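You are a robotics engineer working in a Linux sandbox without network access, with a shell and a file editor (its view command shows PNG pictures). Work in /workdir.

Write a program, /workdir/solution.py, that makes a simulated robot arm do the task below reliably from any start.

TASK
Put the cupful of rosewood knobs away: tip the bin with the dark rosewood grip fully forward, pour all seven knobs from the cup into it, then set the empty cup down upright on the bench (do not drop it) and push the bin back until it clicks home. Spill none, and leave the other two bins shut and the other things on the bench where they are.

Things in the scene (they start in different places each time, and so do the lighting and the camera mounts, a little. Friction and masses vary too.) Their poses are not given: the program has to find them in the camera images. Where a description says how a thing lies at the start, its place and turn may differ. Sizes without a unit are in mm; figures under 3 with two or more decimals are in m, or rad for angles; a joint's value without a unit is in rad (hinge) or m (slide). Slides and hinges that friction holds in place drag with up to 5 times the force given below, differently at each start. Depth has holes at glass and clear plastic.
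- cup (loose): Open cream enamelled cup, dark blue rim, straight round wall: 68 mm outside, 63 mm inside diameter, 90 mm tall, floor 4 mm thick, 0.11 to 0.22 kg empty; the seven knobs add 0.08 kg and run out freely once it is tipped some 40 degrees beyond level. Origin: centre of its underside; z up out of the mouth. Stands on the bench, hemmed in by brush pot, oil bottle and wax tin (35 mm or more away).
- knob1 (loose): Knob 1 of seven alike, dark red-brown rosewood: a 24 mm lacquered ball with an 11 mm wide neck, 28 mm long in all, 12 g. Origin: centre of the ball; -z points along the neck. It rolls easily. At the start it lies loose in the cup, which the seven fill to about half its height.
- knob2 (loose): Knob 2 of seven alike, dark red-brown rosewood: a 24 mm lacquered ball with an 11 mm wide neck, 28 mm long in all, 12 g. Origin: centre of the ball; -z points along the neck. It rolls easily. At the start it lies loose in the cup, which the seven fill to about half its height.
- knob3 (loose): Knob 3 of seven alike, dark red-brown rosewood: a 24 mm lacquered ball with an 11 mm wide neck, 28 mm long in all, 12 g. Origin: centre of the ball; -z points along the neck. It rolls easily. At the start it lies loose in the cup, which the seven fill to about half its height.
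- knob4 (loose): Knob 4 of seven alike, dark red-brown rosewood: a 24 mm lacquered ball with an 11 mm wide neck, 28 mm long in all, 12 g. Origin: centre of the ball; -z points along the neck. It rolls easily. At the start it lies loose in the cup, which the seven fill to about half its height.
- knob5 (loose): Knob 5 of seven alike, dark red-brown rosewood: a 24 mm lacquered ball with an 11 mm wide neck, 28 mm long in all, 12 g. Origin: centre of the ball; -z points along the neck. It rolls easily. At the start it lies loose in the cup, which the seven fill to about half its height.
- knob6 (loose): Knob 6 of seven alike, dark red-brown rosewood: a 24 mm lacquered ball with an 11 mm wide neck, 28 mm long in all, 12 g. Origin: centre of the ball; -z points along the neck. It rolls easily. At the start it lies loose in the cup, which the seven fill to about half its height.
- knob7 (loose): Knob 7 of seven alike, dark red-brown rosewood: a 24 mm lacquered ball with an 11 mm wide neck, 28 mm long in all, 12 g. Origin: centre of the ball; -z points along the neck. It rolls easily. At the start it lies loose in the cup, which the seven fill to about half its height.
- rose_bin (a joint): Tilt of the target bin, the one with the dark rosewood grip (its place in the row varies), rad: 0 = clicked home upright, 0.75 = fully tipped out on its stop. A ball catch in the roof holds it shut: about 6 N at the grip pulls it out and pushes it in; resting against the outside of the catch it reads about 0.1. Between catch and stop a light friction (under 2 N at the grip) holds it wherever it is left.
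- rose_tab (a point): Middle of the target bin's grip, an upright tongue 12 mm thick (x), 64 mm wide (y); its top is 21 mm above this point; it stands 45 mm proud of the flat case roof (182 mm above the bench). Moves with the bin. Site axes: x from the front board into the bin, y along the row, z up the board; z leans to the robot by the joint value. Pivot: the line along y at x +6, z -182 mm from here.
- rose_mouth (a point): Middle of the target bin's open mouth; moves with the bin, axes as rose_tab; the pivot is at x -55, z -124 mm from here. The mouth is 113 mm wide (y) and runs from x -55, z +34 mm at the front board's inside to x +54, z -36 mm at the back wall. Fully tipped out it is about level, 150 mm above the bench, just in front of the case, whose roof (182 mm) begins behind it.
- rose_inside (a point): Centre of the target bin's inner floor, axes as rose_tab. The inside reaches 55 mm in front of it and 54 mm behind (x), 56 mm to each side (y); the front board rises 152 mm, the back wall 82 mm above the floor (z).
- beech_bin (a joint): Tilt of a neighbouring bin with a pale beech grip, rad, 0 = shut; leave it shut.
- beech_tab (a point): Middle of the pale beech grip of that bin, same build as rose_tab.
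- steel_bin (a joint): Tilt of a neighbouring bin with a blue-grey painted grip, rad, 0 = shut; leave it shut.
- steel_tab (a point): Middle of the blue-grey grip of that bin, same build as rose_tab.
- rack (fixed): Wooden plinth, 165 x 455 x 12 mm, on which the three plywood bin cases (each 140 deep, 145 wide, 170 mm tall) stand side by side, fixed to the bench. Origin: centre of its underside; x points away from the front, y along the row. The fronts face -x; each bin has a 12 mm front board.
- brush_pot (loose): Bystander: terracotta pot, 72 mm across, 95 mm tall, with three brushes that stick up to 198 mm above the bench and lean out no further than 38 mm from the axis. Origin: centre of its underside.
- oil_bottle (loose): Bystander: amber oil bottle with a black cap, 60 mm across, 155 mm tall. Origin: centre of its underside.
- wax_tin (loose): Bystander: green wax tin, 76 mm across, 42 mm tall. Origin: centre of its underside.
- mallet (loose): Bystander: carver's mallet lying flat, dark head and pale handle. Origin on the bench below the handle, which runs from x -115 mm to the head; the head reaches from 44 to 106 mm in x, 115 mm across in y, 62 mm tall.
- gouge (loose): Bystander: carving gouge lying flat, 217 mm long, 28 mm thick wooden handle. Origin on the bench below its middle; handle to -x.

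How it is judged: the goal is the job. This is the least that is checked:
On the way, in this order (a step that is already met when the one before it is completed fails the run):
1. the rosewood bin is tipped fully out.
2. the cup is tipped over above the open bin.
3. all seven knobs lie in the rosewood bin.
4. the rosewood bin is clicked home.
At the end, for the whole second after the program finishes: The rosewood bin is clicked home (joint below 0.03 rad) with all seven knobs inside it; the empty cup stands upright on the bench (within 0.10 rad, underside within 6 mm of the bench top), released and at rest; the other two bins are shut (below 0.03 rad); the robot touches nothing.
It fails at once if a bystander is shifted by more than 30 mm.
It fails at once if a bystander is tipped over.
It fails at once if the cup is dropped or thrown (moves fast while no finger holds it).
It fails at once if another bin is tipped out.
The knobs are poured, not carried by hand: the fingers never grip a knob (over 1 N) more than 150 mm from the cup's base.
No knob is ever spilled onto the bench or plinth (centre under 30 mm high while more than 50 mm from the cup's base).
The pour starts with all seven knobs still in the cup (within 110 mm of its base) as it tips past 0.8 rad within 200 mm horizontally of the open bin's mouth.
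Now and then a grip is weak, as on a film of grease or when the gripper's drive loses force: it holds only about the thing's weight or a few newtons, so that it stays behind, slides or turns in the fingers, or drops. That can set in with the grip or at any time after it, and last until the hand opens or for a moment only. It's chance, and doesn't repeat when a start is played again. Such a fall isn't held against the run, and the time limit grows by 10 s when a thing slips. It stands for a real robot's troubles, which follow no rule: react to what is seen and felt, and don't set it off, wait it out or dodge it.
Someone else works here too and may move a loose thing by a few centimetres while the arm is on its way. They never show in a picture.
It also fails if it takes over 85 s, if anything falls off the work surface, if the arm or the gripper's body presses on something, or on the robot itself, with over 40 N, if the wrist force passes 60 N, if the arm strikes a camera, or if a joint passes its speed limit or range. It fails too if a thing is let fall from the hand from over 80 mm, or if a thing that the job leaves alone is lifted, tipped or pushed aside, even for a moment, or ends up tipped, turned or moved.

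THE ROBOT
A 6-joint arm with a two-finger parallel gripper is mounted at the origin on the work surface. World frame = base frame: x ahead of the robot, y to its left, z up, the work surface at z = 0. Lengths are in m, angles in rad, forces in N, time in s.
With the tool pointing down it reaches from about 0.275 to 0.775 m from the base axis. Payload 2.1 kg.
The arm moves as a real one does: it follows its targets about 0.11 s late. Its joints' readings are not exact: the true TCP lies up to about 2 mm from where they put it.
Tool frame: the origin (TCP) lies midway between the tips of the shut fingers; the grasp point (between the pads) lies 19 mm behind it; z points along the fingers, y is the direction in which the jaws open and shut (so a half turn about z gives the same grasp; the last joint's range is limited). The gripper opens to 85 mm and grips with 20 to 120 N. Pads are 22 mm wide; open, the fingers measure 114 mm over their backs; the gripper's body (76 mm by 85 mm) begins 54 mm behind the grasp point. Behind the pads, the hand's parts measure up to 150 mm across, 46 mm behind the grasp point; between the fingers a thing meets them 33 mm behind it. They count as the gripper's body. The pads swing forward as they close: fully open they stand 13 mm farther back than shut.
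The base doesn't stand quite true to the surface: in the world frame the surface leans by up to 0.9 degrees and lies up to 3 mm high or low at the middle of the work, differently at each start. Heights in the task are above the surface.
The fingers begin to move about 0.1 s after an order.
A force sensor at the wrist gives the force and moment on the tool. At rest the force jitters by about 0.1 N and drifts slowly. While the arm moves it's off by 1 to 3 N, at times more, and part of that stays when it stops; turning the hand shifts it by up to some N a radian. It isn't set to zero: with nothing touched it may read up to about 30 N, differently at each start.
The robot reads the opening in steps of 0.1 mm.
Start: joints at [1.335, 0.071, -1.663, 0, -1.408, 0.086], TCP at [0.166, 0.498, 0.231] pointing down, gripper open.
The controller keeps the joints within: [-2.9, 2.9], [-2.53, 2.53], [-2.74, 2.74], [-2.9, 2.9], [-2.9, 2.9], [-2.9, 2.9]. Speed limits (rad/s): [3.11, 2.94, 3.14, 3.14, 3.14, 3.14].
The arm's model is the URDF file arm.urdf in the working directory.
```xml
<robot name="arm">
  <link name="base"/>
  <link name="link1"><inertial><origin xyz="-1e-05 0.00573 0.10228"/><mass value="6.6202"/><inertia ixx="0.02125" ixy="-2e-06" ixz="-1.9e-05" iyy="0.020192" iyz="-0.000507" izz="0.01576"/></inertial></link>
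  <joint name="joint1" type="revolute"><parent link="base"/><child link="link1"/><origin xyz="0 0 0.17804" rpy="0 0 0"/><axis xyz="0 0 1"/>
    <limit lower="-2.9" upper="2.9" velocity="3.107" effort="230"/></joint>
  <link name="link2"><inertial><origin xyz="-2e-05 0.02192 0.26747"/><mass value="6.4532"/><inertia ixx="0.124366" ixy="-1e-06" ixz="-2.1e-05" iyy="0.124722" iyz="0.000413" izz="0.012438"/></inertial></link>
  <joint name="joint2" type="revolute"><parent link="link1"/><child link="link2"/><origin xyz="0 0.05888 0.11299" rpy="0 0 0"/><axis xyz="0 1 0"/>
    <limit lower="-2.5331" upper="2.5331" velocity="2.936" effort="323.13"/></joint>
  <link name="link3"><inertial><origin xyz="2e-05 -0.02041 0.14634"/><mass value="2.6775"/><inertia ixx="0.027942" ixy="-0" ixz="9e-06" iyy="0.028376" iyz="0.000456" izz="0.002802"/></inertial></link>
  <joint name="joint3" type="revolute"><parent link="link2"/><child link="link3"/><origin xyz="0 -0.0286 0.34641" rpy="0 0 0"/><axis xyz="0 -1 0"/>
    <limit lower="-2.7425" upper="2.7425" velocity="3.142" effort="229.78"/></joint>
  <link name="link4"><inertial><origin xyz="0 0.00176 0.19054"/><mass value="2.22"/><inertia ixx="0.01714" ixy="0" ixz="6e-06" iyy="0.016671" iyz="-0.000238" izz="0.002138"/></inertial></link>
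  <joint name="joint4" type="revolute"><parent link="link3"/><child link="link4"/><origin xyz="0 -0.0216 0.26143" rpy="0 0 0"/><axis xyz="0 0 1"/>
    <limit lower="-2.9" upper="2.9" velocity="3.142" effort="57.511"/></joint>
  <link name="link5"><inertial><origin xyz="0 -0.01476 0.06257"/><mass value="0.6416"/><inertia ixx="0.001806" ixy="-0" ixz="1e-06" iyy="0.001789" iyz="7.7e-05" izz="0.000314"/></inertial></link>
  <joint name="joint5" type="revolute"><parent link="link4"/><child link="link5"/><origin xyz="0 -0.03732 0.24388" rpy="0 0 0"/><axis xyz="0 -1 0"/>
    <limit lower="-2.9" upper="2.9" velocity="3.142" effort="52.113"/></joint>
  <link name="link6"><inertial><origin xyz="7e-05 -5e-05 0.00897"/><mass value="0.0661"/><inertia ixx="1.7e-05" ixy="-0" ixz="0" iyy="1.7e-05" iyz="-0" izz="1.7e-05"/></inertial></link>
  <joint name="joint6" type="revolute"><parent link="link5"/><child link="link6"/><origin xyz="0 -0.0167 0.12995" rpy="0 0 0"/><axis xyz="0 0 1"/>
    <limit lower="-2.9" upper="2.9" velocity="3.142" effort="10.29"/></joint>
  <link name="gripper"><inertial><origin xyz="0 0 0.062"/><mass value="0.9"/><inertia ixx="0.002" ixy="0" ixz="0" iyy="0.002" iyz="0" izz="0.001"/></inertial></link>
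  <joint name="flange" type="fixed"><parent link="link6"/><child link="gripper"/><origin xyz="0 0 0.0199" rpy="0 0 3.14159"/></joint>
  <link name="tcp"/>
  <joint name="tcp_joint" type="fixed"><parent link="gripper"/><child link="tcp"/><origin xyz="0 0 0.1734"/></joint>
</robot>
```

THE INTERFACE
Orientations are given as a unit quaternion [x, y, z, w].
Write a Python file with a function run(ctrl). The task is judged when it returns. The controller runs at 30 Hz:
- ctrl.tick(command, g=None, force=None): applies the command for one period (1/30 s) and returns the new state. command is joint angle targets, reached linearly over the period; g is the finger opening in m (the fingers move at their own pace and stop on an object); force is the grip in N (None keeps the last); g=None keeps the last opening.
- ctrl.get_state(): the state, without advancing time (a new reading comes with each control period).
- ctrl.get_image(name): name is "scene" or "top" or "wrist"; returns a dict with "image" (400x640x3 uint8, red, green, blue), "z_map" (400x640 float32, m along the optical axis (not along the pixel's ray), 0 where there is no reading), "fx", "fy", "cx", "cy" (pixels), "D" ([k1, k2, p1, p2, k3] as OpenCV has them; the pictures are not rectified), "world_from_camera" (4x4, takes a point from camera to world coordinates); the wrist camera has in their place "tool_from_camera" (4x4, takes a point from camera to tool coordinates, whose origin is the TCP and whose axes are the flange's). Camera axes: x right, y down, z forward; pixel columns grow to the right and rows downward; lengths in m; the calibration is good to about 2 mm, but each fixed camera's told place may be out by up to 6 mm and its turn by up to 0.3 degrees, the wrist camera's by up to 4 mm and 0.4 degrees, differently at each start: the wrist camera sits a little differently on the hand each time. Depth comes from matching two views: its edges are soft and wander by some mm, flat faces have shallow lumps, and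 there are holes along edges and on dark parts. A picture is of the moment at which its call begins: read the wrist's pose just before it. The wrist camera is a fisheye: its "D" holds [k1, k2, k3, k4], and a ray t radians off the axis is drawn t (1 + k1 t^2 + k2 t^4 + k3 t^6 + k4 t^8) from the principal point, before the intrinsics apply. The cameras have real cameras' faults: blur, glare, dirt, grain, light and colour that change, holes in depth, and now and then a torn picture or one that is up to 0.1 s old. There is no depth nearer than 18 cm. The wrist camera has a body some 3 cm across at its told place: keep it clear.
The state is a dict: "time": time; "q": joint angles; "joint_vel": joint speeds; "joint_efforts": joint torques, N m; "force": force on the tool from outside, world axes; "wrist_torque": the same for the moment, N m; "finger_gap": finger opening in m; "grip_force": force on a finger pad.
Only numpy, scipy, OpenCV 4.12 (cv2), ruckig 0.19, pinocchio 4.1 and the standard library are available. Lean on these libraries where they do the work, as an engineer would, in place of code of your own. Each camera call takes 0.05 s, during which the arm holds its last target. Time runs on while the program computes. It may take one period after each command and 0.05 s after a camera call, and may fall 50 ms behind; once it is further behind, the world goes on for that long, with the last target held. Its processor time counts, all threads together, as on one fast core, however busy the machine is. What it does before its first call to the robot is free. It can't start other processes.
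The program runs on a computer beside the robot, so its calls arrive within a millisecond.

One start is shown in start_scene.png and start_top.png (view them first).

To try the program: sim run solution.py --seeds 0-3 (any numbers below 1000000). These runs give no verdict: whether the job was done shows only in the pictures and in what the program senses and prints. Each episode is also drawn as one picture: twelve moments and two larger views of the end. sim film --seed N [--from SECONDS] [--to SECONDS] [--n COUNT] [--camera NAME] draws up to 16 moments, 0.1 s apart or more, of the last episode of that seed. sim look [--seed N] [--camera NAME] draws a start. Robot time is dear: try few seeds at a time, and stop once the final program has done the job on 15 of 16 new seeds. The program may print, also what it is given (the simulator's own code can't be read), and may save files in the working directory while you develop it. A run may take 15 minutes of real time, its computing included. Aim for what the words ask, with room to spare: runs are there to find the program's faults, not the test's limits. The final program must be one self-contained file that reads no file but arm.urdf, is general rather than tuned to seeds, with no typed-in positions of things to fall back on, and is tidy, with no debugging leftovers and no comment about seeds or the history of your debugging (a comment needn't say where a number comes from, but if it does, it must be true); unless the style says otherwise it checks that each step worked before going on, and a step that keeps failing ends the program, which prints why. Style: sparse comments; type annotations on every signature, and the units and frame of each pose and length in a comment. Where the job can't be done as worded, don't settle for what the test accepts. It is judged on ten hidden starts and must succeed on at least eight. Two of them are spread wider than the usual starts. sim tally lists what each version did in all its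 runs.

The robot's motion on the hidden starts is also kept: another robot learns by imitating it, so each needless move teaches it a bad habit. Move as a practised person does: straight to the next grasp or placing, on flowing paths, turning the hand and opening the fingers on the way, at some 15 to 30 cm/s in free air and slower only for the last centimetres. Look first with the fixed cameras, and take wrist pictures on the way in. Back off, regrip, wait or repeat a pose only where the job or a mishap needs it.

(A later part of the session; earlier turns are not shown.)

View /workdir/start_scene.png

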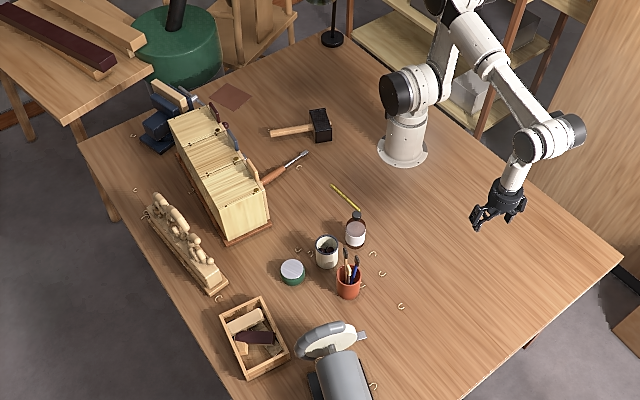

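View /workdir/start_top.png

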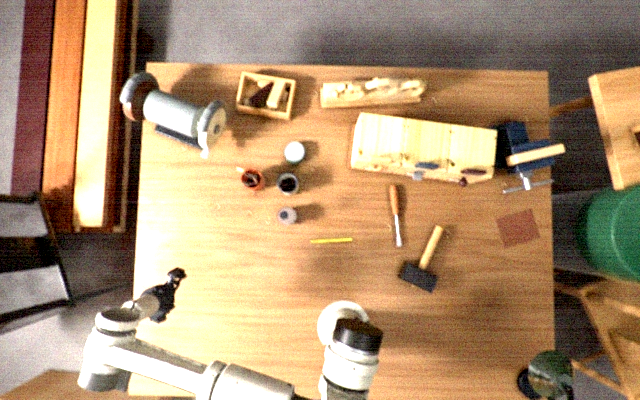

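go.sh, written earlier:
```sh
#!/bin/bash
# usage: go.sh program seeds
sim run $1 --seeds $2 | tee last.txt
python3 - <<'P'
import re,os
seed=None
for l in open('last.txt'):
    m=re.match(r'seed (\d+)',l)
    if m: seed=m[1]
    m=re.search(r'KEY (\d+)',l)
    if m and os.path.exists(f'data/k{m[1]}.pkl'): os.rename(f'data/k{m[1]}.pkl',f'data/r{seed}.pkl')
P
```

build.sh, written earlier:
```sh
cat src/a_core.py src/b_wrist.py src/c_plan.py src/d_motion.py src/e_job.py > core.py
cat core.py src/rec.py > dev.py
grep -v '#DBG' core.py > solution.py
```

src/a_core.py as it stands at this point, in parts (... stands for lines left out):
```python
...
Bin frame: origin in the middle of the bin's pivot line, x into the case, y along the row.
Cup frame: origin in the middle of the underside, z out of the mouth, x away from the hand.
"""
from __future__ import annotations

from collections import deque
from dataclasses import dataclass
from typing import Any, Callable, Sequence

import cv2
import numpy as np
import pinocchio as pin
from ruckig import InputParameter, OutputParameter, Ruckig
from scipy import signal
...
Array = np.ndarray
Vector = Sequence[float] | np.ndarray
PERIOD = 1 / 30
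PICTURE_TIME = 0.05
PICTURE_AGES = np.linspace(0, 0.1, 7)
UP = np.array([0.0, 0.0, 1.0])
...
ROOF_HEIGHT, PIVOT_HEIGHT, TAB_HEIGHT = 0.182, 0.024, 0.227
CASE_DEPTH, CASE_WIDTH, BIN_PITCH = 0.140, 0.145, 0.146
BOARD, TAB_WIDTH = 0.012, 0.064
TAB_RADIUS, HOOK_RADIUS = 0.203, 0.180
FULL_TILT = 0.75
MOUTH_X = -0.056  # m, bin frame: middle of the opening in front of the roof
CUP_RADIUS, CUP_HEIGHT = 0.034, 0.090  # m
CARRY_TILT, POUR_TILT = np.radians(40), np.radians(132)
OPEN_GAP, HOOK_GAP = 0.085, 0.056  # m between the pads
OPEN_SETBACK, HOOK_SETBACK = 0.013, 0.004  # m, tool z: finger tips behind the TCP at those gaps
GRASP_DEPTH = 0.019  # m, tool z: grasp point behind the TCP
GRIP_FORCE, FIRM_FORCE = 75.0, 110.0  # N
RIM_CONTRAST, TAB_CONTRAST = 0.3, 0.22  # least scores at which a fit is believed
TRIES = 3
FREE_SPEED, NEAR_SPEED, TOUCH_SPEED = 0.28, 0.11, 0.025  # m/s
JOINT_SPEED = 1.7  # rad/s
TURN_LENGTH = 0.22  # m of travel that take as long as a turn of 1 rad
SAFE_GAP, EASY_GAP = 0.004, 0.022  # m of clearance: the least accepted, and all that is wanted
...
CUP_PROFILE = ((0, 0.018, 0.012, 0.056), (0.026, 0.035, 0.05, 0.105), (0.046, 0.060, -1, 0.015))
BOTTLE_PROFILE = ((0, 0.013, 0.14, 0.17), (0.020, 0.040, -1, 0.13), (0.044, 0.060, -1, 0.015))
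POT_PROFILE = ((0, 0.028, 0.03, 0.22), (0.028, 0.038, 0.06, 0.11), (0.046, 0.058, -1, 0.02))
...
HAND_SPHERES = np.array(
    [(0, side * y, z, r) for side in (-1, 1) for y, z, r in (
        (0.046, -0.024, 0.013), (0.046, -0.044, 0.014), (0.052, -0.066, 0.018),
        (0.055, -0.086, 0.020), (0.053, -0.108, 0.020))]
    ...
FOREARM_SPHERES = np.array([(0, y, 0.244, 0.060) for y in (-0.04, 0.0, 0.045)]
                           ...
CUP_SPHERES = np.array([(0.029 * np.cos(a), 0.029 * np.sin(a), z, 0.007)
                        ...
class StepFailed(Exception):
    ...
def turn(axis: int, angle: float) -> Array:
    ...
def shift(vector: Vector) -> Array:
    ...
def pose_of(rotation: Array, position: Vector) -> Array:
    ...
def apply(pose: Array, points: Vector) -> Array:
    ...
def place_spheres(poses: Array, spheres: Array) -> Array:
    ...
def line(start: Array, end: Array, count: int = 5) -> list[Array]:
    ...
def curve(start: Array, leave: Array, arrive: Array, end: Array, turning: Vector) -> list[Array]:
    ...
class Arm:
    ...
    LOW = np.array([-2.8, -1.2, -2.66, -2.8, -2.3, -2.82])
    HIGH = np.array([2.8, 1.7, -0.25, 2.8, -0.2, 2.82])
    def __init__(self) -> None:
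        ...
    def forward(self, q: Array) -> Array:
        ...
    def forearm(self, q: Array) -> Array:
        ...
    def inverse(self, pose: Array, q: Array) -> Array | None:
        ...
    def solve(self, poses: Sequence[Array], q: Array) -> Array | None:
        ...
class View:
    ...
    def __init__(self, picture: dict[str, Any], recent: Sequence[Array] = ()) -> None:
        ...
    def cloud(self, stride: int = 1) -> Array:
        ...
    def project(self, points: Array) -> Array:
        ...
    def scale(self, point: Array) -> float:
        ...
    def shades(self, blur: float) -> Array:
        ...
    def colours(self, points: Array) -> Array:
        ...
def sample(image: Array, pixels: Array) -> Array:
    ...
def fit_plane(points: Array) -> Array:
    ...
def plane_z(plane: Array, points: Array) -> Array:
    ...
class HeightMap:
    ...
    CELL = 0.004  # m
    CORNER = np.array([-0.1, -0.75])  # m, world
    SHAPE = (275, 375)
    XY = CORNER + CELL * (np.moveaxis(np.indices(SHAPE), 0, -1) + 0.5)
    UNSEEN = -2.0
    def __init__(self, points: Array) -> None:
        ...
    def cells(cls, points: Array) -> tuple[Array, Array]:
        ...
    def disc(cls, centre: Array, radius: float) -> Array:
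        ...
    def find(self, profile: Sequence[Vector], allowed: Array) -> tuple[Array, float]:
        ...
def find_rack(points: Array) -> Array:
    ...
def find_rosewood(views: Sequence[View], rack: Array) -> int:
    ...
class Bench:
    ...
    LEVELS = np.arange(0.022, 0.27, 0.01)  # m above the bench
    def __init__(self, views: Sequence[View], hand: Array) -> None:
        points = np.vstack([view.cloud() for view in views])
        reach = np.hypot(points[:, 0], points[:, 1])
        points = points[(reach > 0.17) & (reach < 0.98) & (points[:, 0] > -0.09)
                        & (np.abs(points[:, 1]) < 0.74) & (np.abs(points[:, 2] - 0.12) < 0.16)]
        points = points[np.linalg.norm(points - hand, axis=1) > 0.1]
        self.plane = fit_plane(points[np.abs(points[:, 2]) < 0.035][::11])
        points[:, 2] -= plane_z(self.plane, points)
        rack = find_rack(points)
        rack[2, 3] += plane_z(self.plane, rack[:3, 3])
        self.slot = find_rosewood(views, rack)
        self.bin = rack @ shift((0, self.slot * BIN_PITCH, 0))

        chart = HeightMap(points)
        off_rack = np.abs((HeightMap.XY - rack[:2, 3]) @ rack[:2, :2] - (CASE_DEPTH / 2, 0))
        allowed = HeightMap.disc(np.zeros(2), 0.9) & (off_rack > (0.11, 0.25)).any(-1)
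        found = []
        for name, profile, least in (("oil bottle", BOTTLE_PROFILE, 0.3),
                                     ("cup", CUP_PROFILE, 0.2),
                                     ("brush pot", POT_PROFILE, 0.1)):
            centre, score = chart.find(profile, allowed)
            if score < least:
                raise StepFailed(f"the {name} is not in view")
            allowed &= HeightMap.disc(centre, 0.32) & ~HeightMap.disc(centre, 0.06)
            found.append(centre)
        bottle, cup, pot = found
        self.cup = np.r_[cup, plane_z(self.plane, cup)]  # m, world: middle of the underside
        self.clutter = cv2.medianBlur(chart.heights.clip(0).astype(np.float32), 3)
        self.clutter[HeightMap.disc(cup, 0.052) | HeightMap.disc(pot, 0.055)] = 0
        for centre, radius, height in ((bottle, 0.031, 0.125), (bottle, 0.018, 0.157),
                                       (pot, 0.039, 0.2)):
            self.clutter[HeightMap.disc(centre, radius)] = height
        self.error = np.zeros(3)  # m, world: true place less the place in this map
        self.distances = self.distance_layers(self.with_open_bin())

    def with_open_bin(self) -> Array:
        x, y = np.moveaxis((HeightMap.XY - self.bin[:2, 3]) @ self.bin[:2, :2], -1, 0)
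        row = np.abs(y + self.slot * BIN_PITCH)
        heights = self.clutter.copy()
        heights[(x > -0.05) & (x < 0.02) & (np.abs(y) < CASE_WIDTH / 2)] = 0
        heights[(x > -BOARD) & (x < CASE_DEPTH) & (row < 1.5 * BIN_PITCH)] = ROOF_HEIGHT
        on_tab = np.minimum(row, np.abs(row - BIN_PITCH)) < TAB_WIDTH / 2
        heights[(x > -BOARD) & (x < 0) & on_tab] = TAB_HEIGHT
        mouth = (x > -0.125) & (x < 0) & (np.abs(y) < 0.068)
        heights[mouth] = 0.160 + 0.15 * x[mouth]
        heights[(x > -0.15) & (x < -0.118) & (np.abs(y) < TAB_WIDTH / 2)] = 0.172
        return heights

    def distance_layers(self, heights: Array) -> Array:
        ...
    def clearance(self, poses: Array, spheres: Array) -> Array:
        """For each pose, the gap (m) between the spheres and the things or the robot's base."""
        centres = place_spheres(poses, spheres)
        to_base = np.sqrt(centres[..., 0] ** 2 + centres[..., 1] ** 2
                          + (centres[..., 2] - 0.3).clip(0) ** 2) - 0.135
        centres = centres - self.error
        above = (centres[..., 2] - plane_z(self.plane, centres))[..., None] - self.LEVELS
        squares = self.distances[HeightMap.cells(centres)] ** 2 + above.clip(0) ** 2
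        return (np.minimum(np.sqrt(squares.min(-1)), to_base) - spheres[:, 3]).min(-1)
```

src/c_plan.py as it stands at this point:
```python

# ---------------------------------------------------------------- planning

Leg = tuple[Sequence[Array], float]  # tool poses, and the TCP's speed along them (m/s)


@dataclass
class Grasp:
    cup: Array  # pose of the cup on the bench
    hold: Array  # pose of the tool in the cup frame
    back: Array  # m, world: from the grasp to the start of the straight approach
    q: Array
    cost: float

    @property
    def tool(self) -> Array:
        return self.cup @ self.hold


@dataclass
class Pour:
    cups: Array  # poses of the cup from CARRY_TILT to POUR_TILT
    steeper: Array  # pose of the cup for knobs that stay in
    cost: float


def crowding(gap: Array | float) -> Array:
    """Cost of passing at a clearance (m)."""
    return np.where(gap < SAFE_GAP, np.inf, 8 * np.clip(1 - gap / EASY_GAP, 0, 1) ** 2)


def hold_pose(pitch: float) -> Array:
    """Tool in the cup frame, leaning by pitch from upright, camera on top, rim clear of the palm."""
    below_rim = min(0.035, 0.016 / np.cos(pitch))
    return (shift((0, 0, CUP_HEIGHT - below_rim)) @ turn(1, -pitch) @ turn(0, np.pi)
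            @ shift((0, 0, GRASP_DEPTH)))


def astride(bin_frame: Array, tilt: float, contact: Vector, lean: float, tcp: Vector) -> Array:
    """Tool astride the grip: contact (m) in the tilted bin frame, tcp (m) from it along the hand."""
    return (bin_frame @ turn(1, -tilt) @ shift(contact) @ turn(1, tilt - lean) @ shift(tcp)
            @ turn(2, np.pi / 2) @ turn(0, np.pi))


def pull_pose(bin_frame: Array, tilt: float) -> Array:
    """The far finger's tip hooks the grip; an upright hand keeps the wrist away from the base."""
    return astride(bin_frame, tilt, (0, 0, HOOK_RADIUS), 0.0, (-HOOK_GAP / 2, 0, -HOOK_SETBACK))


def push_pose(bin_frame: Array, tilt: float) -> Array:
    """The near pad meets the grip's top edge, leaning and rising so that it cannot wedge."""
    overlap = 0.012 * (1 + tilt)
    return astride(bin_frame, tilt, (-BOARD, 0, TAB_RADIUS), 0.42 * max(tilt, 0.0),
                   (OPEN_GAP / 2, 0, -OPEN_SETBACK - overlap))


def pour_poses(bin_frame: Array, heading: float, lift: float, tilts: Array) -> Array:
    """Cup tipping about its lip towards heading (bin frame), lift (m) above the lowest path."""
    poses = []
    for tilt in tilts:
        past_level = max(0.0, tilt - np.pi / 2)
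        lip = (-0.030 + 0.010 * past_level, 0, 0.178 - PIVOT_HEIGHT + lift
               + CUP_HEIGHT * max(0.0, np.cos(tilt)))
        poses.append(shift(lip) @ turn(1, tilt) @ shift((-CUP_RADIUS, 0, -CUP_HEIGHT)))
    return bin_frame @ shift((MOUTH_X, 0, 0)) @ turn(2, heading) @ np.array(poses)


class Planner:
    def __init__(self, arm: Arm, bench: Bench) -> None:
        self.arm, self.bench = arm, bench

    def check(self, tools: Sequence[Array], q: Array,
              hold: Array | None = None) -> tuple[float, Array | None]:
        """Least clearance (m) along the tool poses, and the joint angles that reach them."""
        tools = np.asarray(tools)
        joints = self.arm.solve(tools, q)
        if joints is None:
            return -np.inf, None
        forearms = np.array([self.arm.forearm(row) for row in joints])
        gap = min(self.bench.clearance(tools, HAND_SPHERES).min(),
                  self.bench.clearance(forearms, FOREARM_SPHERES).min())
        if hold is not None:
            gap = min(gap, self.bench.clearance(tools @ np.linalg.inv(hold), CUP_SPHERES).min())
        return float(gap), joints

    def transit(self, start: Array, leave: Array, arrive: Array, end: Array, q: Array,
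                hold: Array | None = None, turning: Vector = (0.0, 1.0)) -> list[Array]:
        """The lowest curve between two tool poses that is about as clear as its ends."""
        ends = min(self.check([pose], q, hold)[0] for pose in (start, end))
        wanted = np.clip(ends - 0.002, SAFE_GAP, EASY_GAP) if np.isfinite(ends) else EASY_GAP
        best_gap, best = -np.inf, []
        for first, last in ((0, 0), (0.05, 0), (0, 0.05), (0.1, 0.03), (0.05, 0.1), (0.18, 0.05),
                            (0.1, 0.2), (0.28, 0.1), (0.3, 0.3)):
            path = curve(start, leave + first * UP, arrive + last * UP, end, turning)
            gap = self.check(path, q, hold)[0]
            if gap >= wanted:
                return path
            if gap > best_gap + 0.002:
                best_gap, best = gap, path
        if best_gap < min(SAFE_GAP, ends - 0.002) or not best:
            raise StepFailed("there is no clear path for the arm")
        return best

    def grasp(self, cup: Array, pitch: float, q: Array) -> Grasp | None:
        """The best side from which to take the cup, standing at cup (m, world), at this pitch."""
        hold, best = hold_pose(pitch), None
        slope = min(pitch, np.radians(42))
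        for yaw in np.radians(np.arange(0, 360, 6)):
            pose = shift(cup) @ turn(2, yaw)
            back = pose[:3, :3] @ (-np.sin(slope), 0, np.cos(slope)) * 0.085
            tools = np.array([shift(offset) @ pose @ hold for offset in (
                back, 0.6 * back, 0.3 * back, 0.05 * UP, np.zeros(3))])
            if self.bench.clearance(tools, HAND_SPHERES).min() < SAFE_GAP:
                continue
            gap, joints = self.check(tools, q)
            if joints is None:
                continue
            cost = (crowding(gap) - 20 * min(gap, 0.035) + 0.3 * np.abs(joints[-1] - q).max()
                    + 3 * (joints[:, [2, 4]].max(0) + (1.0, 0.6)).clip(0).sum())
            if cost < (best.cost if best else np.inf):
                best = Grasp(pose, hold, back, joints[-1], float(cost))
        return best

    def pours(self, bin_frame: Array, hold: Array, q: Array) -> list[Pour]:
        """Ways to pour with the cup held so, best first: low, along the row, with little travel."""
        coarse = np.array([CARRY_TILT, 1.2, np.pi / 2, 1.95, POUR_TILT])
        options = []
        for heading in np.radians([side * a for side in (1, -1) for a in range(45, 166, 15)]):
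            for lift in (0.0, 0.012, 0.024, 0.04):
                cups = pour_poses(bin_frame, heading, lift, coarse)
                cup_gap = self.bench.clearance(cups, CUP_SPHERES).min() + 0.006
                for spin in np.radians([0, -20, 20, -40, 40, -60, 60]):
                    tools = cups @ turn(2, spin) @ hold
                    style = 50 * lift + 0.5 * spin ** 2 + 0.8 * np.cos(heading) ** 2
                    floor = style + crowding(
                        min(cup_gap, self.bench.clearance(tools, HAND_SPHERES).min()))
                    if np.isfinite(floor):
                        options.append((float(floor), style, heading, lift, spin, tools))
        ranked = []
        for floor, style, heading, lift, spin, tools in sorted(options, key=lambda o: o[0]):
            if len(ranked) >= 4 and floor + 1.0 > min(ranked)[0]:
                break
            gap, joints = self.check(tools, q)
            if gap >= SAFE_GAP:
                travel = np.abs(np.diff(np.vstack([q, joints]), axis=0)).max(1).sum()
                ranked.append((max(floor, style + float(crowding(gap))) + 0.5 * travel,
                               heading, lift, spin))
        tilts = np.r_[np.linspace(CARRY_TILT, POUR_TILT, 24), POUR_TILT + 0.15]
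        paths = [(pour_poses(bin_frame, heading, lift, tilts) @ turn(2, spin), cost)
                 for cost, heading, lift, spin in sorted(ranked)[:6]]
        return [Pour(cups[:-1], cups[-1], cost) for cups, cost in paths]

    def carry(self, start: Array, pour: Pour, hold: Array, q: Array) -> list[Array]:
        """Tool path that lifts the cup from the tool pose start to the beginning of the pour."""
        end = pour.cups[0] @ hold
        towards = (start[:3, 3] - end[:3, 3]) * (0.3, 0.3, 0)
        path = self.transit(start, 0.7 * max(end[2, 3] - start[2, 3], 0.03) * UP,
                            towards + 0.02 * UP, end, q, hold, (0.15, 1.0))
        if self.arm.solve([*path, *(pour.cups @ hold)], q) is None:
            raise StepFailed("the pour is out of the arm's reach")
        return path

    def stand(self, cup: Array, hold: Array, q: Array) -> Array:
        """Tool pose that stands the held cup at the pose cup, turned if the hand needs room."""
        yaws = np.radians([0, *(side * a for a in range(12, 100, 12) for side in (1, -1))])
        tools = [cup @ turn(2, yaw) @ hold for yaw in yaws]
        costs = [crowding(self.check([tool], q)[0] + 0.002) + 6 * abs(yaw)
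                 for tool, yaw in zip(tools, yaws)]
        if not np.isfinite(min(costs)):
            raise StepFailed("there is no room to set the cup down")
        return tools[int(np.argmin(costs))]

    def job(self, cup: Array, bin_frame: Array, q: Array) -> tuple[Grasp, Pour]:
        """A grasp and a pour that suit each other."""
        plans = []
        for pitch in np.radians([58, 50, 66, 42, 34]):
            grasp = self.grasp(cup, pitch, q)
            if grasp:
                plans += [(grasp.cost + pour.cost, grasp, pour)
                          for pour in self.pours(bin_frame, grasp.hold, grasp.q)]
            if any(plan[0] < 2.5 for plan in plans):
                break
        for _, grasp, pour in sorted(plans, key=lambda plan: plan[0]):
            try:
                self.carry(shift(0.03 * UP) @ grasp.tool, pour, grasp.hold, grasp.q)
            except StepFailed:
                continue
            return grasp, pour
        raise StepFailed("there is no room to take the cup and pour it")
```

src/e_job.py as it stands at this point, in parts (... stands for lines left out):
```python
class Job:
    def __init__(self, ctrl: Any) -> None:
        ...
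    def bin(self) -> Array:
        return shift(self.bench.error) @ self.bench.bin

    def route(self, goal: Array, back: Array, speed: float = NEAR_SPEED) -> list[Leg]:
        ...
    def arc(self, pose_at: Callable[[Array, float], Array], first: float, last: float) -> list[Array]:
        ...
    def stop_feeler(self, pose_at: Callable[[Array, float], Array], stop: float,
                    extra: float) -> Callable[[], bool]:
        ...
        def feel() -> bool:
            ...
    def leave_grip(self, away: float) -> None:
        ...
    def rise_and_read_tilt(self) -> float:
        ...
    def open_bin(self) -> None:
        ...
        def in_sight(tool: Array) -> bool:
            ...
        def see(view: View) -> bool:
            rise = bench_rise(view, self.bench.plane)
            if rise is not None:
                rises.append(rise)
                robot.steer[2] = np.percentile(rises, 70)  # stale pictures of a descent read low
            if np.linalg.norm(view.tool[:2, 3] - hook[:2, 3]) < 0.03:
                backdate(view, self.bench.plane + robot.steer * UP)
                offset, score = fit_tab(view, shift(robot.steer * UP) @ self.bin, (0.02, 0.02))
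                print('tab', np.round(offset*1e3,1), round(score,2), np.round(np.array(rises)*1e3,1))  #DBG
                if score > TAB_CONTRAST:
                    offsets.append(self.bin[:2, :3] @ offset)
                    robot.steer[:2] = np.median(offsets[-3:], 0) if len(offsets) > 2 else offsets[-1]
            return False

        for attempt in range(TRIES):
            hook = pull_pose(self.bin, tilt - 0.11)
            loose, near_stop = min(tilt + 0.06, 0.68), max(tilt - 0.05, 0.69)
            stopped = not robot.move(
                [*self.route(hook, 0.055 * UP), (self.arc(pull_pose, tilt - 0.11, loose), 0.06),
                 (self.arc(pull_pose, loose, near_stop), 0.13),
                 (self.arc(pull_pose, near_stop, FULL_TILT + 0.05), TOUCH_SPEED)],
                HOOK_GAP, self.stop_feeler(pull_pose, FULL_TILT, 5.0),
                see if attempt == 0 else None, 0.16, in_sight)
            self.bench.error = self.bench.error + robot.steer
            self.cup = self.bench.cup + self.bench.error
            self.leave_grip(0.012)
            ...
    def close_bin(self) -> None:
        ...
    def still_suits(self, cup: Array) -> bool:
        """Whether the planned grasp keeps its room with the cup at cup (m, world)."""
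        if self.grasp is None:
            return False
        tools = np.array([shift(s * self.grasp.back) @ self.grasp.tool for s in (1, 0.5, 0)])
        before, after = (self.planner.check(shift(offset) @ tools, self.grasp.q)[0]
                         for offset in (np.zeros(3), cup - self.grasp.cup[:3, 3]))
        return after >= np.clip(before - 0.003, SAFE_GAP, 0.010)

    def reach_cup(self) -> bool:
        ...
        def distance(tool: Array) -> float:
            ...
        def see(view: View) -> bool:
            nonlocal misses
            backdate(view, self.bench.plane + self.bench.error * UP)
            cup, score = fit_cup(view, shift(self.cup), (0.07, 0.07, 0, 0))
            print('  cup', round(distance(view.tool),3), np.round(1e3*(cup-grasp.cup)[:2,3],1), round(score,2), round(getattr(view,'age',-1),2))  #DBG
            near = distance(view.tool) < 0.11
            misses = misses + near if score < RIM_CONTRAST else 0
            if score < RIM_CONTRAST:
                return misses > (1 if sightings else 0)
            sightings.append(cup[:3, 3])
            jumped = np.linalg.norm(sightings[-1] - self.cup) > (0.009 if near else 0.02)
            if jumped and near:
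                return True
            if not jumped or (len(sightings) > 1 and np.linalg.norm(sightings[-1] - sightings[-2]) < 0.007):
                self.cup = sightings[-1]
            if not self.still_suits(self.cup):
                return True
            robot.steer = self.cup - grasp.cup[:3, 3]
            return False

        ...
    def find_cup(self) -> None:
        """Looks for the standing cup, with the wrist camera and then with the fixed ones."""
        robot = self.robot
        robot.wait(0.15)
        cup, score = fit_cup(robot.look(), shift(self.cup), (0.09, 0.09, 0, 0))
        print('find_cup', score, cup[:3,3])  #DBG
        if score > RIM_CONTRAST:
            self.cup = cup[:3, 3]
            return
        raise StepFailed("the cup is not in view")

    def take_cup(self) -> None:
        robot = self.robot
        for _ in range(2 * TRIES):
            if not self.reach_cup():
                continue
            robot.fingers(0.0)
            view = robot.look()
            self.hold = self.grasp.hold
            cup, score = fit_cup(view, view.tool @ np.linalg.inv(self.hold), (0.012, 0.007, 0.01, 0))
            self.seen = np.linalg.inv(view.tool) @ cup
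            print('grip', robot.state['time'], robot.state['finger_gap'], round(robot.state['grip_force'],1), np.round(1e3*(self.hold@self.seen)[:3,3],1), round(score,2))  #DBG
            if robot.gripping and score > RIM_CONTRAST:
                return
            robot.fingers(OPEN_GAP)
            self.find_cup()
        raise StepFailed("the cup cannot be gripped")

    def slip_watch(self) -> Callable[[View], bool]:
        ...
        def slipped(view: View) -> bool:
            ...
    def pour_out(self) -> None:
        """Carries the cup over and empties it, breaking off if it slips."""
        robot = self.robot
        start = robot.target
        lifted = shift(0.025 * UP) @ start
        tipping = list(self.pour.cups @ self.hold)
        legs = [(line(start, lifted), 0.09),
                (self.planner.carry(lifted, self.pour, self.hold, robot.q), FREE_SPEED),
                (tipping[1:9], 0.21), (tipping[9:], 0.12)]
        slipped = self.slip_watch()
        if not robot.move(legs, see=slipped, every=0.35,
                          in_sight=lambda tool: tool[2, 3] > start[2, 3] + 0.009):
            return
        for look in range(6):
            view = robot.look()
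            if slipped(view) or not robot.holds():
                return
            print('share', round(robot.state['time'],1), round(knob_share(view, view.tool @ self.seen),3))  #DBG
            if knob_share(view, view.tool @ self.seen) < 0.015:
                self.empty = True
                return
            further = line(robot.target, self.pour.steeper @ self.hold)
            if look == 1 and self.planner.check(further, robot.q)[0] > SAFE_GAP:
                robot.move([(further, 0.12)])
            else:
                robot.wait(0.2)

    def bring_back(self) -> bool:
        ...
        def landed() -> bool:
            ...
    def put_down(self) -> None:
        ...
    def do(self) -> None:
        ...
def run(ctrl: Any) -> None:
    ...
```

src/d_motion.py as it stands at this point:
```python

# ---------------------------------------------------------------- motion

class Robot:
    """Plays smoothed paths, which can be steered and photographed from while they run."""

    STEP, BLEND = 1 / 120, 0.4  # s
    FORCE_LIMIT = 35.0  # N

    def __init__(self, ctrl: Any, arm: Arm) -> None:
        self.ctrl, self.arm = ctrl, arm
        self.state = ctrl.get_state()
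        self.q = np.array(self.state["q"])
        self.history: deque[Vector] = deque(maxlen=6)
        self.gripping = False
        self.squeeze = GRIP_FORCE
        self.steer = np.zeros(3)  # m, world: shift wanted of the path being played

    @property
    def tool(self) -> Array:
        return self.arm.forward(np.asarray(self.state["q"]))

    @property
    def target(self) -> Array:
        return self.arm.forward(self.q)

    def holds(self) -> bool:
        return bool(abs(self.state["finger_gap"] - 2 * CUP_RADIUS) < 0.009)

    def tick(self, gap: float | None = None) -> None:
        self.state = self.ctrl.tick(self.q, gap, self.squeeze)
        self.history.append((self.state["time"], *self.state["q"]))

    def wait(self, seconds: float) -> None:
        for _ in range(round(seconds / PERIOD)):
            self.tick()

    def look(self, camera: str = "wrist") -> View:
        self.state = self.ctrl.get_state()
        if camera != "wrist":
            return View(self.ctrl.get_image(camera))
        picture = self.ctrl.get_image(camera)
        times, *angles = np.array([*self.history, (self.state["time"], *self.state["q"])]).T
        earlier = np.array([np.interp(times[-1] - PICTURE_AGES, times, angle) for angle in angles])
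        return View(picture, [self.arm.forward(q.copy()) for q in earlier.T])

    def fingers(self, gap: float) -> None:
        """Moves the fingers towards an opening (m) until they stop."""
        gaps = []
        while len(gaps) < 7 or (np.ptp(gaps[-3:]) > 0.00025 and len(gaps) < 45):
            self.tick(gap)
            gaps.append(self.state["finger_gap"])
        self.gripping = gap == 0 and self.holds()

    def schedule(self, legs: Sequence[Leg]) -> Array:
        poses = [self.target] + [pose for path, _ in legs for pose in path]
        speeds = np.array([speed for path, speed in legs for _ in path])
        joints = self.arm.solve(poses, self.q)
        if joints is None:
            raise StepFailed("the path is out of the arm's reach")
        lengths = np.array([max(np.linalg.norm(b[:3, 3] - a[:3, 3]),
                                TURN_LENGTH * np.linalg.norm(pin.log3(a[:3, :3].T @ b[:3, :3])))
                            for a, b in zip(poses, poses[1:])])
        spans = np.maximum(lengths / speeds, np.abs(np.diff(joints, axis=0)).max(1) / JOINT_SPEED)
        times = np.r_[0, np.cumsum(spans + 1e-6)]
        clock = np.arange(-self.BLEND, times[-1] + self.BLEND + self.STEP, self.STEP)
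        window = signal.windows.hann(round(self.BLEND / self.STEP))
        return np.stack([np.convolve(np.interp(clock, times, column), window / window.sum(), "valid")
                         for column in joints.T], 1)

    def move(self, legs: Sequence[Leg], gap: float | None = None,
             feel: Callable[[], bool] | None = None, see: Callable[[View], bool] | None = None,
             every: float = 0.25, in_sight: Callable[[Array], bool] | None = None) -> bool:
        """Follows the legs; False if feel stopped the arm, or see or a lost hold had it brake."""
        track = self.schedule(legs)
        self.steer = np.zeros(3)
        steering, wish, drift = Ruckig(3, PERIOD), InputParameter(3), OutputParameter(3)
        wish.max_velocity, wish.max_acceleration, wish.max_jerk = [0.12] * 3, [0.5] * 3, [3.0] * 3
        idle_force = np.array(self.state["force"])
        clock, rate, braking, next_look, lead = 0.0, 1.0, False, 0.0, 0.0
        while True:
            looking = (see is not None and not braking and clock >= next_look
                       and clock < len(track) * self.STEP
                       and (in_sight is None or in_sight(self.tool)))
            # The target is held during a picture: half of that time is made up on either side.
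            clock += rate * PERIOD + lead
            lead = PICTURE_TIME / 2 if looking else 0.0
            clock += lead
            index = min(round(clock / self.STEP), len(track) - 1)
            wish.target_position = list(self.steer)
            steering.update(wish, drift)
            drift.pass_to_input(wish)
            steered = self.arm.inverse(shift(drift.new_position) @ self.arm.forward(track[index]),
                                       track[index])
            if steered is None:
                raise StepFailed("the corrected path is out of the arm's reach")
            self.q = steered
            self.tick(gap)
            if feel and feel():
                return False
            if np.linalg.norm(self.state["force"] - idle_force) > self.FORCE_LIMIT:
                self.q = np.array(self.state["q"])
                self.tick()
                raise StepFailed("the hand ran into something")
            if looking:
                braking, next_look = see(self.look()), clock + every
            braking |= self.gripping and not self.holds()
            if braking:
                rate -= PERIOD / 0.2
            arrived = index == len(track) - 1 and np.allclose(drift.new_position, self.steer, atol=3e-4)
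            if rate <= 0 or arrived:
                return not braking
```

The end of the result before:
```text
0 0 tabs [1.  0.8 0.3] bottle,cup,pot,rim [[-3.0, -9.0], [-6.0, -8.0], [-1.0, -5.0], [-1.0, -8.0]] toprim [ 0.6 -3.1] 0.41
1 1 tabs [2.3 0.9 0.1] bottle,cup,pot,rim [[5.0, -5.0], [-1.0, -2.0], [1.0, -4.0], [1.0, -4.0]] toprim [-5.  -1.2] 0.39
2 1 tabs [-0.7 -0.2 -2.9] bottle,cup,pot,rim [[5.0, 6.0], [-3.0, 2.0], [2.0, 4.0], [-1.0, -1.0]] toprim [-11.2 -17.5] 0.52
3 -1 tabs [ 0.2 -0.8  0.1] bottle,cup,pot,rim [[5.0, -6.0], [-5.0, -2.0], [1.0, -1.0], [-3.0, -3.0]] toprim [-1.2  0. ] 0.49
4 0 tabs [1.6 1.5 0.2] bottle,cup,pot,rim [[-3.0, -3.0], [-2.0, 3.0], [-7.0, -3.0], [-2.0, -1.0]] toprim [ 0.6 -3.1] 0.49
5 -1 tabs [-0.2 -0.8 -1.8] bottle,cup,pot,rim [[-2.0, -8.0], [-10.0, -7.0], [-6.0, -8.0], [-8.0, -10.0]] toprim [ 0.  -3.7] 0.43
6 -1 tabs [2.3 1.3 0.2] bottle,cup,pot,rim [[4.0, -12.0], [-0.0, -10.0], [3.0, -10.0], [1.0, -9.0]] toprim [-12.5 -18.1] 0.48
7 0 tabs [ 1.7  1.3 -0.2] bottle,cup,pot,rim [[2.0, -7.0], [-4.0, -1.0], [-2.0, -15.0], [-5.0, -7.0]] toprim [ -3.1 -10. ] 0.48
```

```bash
cd /workdir; python3 - <<'E'
s=open('src/a_core.py').read()
a=s.index("def curve");b=s.index("class Arm")
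s=s[:a]+'''def curves(start: Array, leave: Array, arrive: Array, end: Array, turning: Vector) -> list[Array]:
    """Bezier paths with handles leave and arrive (m, world), variously raised and bowed towards
    the robot, shortest first. turning: the shares of the way between which the hand turns."""
    twist = pin.log3(start[:3, :3].T @ end[:3, :3])
    s = np.linspace(0, 1, 29)[1:, None]
    share = np.interp(s[:, 0], turning, (0, 1))
    share = (share + share ** 2 * (3 - 2 * share)) / 2
    poses = np.array([pose_of(start[:3, :3] @ pin.exp3(w * twist), (0, 0, 0)) for w in share])
    a, b = start[:3, 3], end[:3, 3]
    inwards = -(a + b) * (1, 1, 0) / np.linalg.norm((a + b)[:2])
    lifts, paths = (0, 0.04, 0.09, 0.16, 0.26), []
    for first, last, bow in product(lifts, lifts, (0, 0.03, 0.06, 0.1)):
        poses[:, :3, 3] = ((1 - s) ** 3 * a + 3 * s * (1 - s) ** 2 * (a + leave + first * UP)
                           + 3 * s ** 2 * (1 - s) * (b + arrive + last * UP) + s ** 3 * b
                           + (4 * s * (1 - s)) ** 3 * bow * inwards)
        paths.append(poses.copy())
    return sorted(paths, key=lambda path: np.linalg.norm(
        np.diff(path[:, :3, 3], axis=0, prepend=a[None]), axis=1).sum())


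'''+s[b:]
s=s.replace("from typing","from itertools import product\nfrom typing")
s=s.replace("        self.error = np.zeros(3)  # m, world: true place less the place in this map\n","""        # m, world: the wrist camera's place less this map's, at the bin and at the cup
        self.bin_error, self.cup_error = np.zeros(3), np.zeros(3)
""")
s=s.replace("        centres = centres - self.error\n","""        to_bin, to_cup = (np.linalg.norm(centres[..., :2] - place[:2], axis=-1, keepdims=True)
                          for place in (self.bin[:, 3], self.cup))
        centres = centres - (to_cup * self.bin_error + to_bin * self.cup_error) / (to_bin + to_cup)
""")
s=s.replace("    def with_open_bin",'''    def find_cup(self, view: View) -> Array | None:
        """Where (m, world) the cup stands now, full or empty, if this picture shows it."""
        points = view.cloud()
        points = points[(np.hypot(points[:, 0], points[:, 1]) < 0.9) & (np.abs(points[:, 2]) < 0.2)]
        points[:, 2] -= plane_z(fit_plane(points[np.abs(points[:, 2]) < 0.035][::7]), points)
        profile = ((0, 0.018, -1, 0.06), *CUP_PROFILE[1:])
        centre, score = HeightMap(points).find(profile, self.distances[..., 1] > 0.02)
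        return np.r_[centre, plane_z(self.plane, centre)] + self.cup_error if score > 0.3 else None

    def with_open_bin''')
open('src/a_core.py','w').write(s)
s=open('src/c_plan.py').read()
a=s.index("    def check");b=s.index("    def grasp(self")
s=s[:a]+'''    def hand_gap(self, tools: Array, hold: Array | None = None) -> float:
        """Least clearance (m) of the hand, and of the cup if it is held, along the tool poses."""
        gap = self.bench.clearance(tools, HAND_SPHERES).min()
        if hold is not None:
            gap = min(gap, self.bench.clearance(tools @ np.linalg.inv(hold), CUP_SPHERES).min())
        return float(gap)

    def check(self, tools: Sequence[Array], q: Array,
              hold: Array | None = None) -> tuple[float, Array | None]:
        """Least clearance (m) with the forearm counted in, and the joint angles along the poses."""
        joints = self.arm.solve(tools, q)
        if joints is None:
            return -np.inf, None
        forearms = np.array([self.arm.forearm(row) for row in joints])
        return min(self.hand_gap(np.asarray(tools), hold),
                   float(self.bench.clearance(forearms, FOREARM_SPHERES).min())), joints

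    def transit(self, start: Array, leave: Array, arrive: Array, end: Array, q: Array,
                hold: Array | None = None, turning: Vector = (0.0, 1.0)) -> Array:
        """The shortest curve between two tool poses that is about as clear as its ends."""
        ends = self.hand_gap(np.array([start, end]), hold)
        paths = curves(start, leave, arrive, end, turning)
        gaps = np.full(len(paths), np.inf)
        for wanted in np.minimum(ends - 0.003, (EASY_GAP, 0.015, 0.009, SAFE_GAP)):
            for index in np.flatnonzero(gaps >= wanted):
                gaps[index] = self.hand_gap(paths[index], hold)
                if gaps[index] >= wanted:
                    gaps[index] = self.check(paths[index], q, hold)[0]
                if gaps[index] >= wanted:
                    return paths[index]
        raise StepFailed("there is no clear path for the arm")

'''+s[b:]
s=s.replace("if self.bench.clearance(tools, HAND_SPHERES).min() < SAFE_GAP","if self.hand_gap(tools) < SAFE_GAP").replace("""crowding(
                        min(cup_gap, self.bench.clearance(tools, HAND_SPHERES).min()))""","crowding(min(cup_gap, self.hand_gap(tools)))").replace("hold: Array, q: Array) -> list[Array]:","hold: Array, q: Array) -> Array:")
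open('src/c_plan.py','w').write(s)
s=open('src/e_job.py').read()
s=s.replace("""            self.bench.error = self.bench.error + robot.steer
            self.cup = self.bench.cup + self.bench.error
""","""            self.bench.bin_error = self.bench.cup_error = self.bench.bin_error + robot.steer
            self.cup = self.bench.cup + self.bench.cup_error
""").replace("self.bench.error","self.bench.bin_error")
s=s.replace("""                self.cup = sightings[-1]
""","""                self.cup = sightings[-1]
                if np.linalg.norm(self.cup - self.bench.cup - self.bench.bin_error) < 0.016:
                    self.bench.cup_error = self.cup - self.bench.cup
""")
s=s.replace('''        before, after = (self.planner.check(shift(offset) @ tools, self.grasp.q)[0]
                         for offset in (np.zeros(3), cup - self.grasp.cup[:3, 3]))
        return after >= np.clip(before - 0.003, SAFE_GAP, 0.010)''','''        gap = self.planner.check(shift(cup - self.grasp.cup[:3, 3]) @ tools, self.grasp.q)[0]
        return bool(gap >= np.clip(self.grasp.gap - 0.005, SAFE_GAP / 2, 0.010))''')
s=s.replace("""            return
        raise StepFailed("the cup is not in view")""","""            return
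        for clear_view in (False, True):
            if clear_view:
                robot.move(self.route(shift(0.05 * UP) @ self.parked, 0.02 * UP, FREE_SPEED))
            for camera in ("top", "scene"):
                place = self.bench.find_cup(robot.look(camera))
                print('fixed', camera, place)  #DBG
                if place is not None:
                    self.cup = place
                    return
        raise StepFailed("the cup does not stand anywhere on the bench")""")
s=s.replace("if robot.gripping and score > RIM_CONTRAST:","if robot.gripping and robot.firm() and score > RIM_CONTRAST:")
s=s.replace("see=slipped, every=0.35,","see=lambda view: slipped(view) or not robot.firm(), every=0.35,")
open('src/e_job.py','w').write(s)
s=open('src/c_plan.py').read()
s=s.replace("    q: Array\n    cost","    q: Array\n    gap: float  # m of clearance\n    cost").replace("joints[-1], float(cost))","joints[-1], gap, float(cost))")
open('src/c_plan.py','w').write(s)
s=open('src/d_motion.py').read()
s=s.replace("    def tick(self",'''    def firm(self) -> bool:
        return bool(self.state["grip_force"] > 0.3 * GRIP_FORCE)

    def tick(self''')
open('src/d_motion.py','w').write(s)
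E
sh build.sh; ./go.sh dev.py 8-13 | grep -v -E "^    tab|drawn|printed|KEY"
```

```text
seed 8: ran (26.49 s, 0.62 s of it while the program computed)
  peaks (forces smoothed over 0.04 s; joint_speed as a share of its limit): {'wrist_N': 22.39, 'joint_speed': 0.53}
    open True 5.3333 [ 0.3  0.  -0.1]
    plan pitch 50.0 yaw 144.0 costs -0.3 3.1
      cup 0.268 [-1.2  7.5] 0.67 0.0
      cup 0.207 [ 0.  -5.6] 0.68 0.0
      cup 0.136 [ -1.2 -10. ] 0.72 0.05
      cup 0.078 [ 0.6 -6.3] 0.81 0.02
      cup 0.052 [ 1.3 -7.5] 0.82 0.02
      cup 0.018 [ 0.6 -7.5] 0.81 0.02
      cup 0.0 [ 0.  -6.9] 0.71 0.0
    grip 9.4333 0.06663999999999999 83.1 [ 2.5  1.9 -3.1] 0.76
    share 14.7 0.0
    down False True 18.8 [ 0.6 -0.1  2.7] maxslip 3.2 minscore 0.67
    released [-3.1 -0. ] 0.7 0.0
    close True 24.25 [ 2.2 -0.  -0.1]
    tilt 0.002
    Done: the cup is empty and standing, and the bin is shut.
seed 9: ran (30.06 s, 0.38 s of it while the program computed)
  peaks (forces smoothed over 0.04 s; joint_speed as a share of its limit): {'wrist_N': 22.56, 'joint_speed': 0.63}
    open True 6.2917 [-2.  -0.2 -2.2]
    plan pitch 58.0 yaw 138.0 costs 0.4 1.7
      cup 0.271 [-2.5 -5.6] 0.62 0.0
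      cup 0.201 [ -1.9 -11.2] 0.67 0.02
      cup 0.131 [-1.9 -9.4] 0.75 0.02
      cup 0.074 [-1.2 -7.5] 0.7 0.02
      cup 0.044 [-0.6 -8.1] 0.8 0.08
      cup 0.012 [-1.2 -8.1] 0.79 0.02
    grip 10.6667 0.06495999999999999 82.6 [ 2.5 -0.6 -2.5] 0.83
    share 16.7 0.0
    down False True 21.7833 [0.1 0.3 1.9] maxslip 1.0 minscore 0.67
    released [0.8 1.8] 0.7 0.0
    close True 27.8333 [-0.8  0.  -0.3]
    tilt -0.002
    Done: the cup is empty and standing, and the bin is shut.
seed 10: ran (24.57 s, 0.35 s of it while the program computed)
  peaks (forces smoothed over 0.04 s; joint_speed as a share of its limit): {'wrist_N': 23.51, 'joint_speed': 0.45}
    open True 5.3083 [ 3.2 -0.   2.6]
    plan pitch 58.0 yaw 132.0 costs -0.1 1.2
      cup 0.268 [-5.6  0.6] 0.57 0.0
      cup 0.2 [-3.7 -1.9] 0.6 0.0
      cup 0.137 [-2.5 -3.1] 0.67 0.0
      cup 0.076 [-1.2 -4.4] 0.81 0.03
      cup 0.048 [-1.2 -3.7] 0.79 0.1
      cup 0.016 [-1.2 -3.7] 0.8 0.08
    grip 8.5417 0.06509999999999999 82.1 [ 4.4  3.8 -3.7] 0.79
    share 13.4 0.0
    down False True 17.2417 [ 0.4 -0.1  1.6] maxslip 1.3 minscore 0.75
    released [-3.9  0.6] 0.66 0.0
    close True 22.3583 [ 3.6 -0.   0.2]
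    tilt 0.002
    Done: the cup is empty and standing, and the bin is shut.
seed 11: ran (25.39 s, 0.34 s of it while the program computed)
  peaks (forces smoothed over 0.04 s; joint_speed as a share of its limit): {'wrist_N': 22.29, 'joint_speed': 0.47}
    open True 5.375 [-1.1  0.  -1.3]
    plan pitch 58.0 yaw 126.0 costs -0.2 1.3
      cup 0.271 [-1.2  0. ] 0.67 0.0
      cup 0.204 [3.8 9.4] 0.72 0.03
      cup 0.148 [ 1.3 -2.5] 0.62 0.03
      cup 0.075 [ 0.  -6.2] 0.74 0.07
      cup 0.048 [ 1.9 -3.1] 0.78 0.1
      cup 0.02 [ 0.6 -3.7] 0.72 0.1
      cup 0.0 [-0.6 -3.1] 0.55 0.0
    grip 8.925 0.06635999999999999 82.6 [ 3.1  0.  -5.6] 0.83
    share 13.8 0.0
    down True False 18.125 [ 0.1 -0.1 -9.7] maxslip 3.1 minscore 0.67
    released [-4.8  6.6] 0.55 0.0
    close True 23.175 [ 0.5 -0.1 -0.1]
    tilt -0.005
    Done: the cup is empty and standing, and the bin is shut.
seed 12: ran (26.44 s, 0.38 s of it while the program computed)
  peaks (forces smoothed over 0.04 s; joint_speed as a share of its limit): {'wrist_N': 22.82, 'joint_speed': 0.63}
    open True 6.0917 [-2.2 -0.  -2.4]
    plan pitch 50.0 yaw 126.0 costs -0.3 2.6
      cup 0.269 [-6.2  0.6] 0.74 0.02
      cup 0.199 [ -5. -10.] 0.73 0.0
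      cup 0.131 [ -5.  -14.4] 0.75 0.02
      cup 0.075 [ -2.5 -11.9] 0.84 0.03
      cup 0.048 [ -2.5 -12.5] 0.79 0.1
      cup 0.015 [ -2.5 -11.9] 0.84 0.1
    grip 9.6917 0.06566 81.2 [ 3.8  0.6 -5. ] 0.83
    share 14.9 0.0
    down False True 18.9583 [0.2 0.2 2.9] maxslip 2.0 minscore 0.66
    released [-5.3  6.2] 0.62 0.0
    close True 24.2417 [ 1.6 -0.  -0.2]
    tilt 0.0
    Done: the cup is empty and standing, and the bin is shut.
seed 13: ran (24.89 s, 0.28 s of it while the program computed)
  peaks (forces smoothed over 0.04 s; joint_speed as a share of its limit): {'wrist_N': 22.56, 'joint_speed': 0.55}
    open True 5.9667 [-2.1 -0.  -2.4]
    plan pitch 58.0 yaw 90.0 costs 0.1 1.8
      cup 0.269 [-3.1 -0.6] 0.43 0.0
      cup 0.194 [-2.5 -2.5] 0.73 0.0
      cup 0.118 [-1.3 -4.4] 0.77 0.0
      cup 0.066 [-1.9 -5. ] 0.83 0.02
      cup 0.036 [-1.9 -5.6] 0.84 0.02
      cup 0.006 [-1.9 -5. ] 0.84 0.08
    grip 9.0583 0.06509999999999999 82.1 [ 3.1 -0.6 -2.5] 0.8
    share 14.1 0.0
    down False True 17.8917 [0.4 0.  3. ] maxslip 2.5 minscore 0.7
    released [2.5 4.4] 0.8 0.0
    close True 22.7417 [-0.7 -0.  -0.2]
    tilt -0.002
    Done: the cup is empty and standing, and the bin is shut.
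6 run
```

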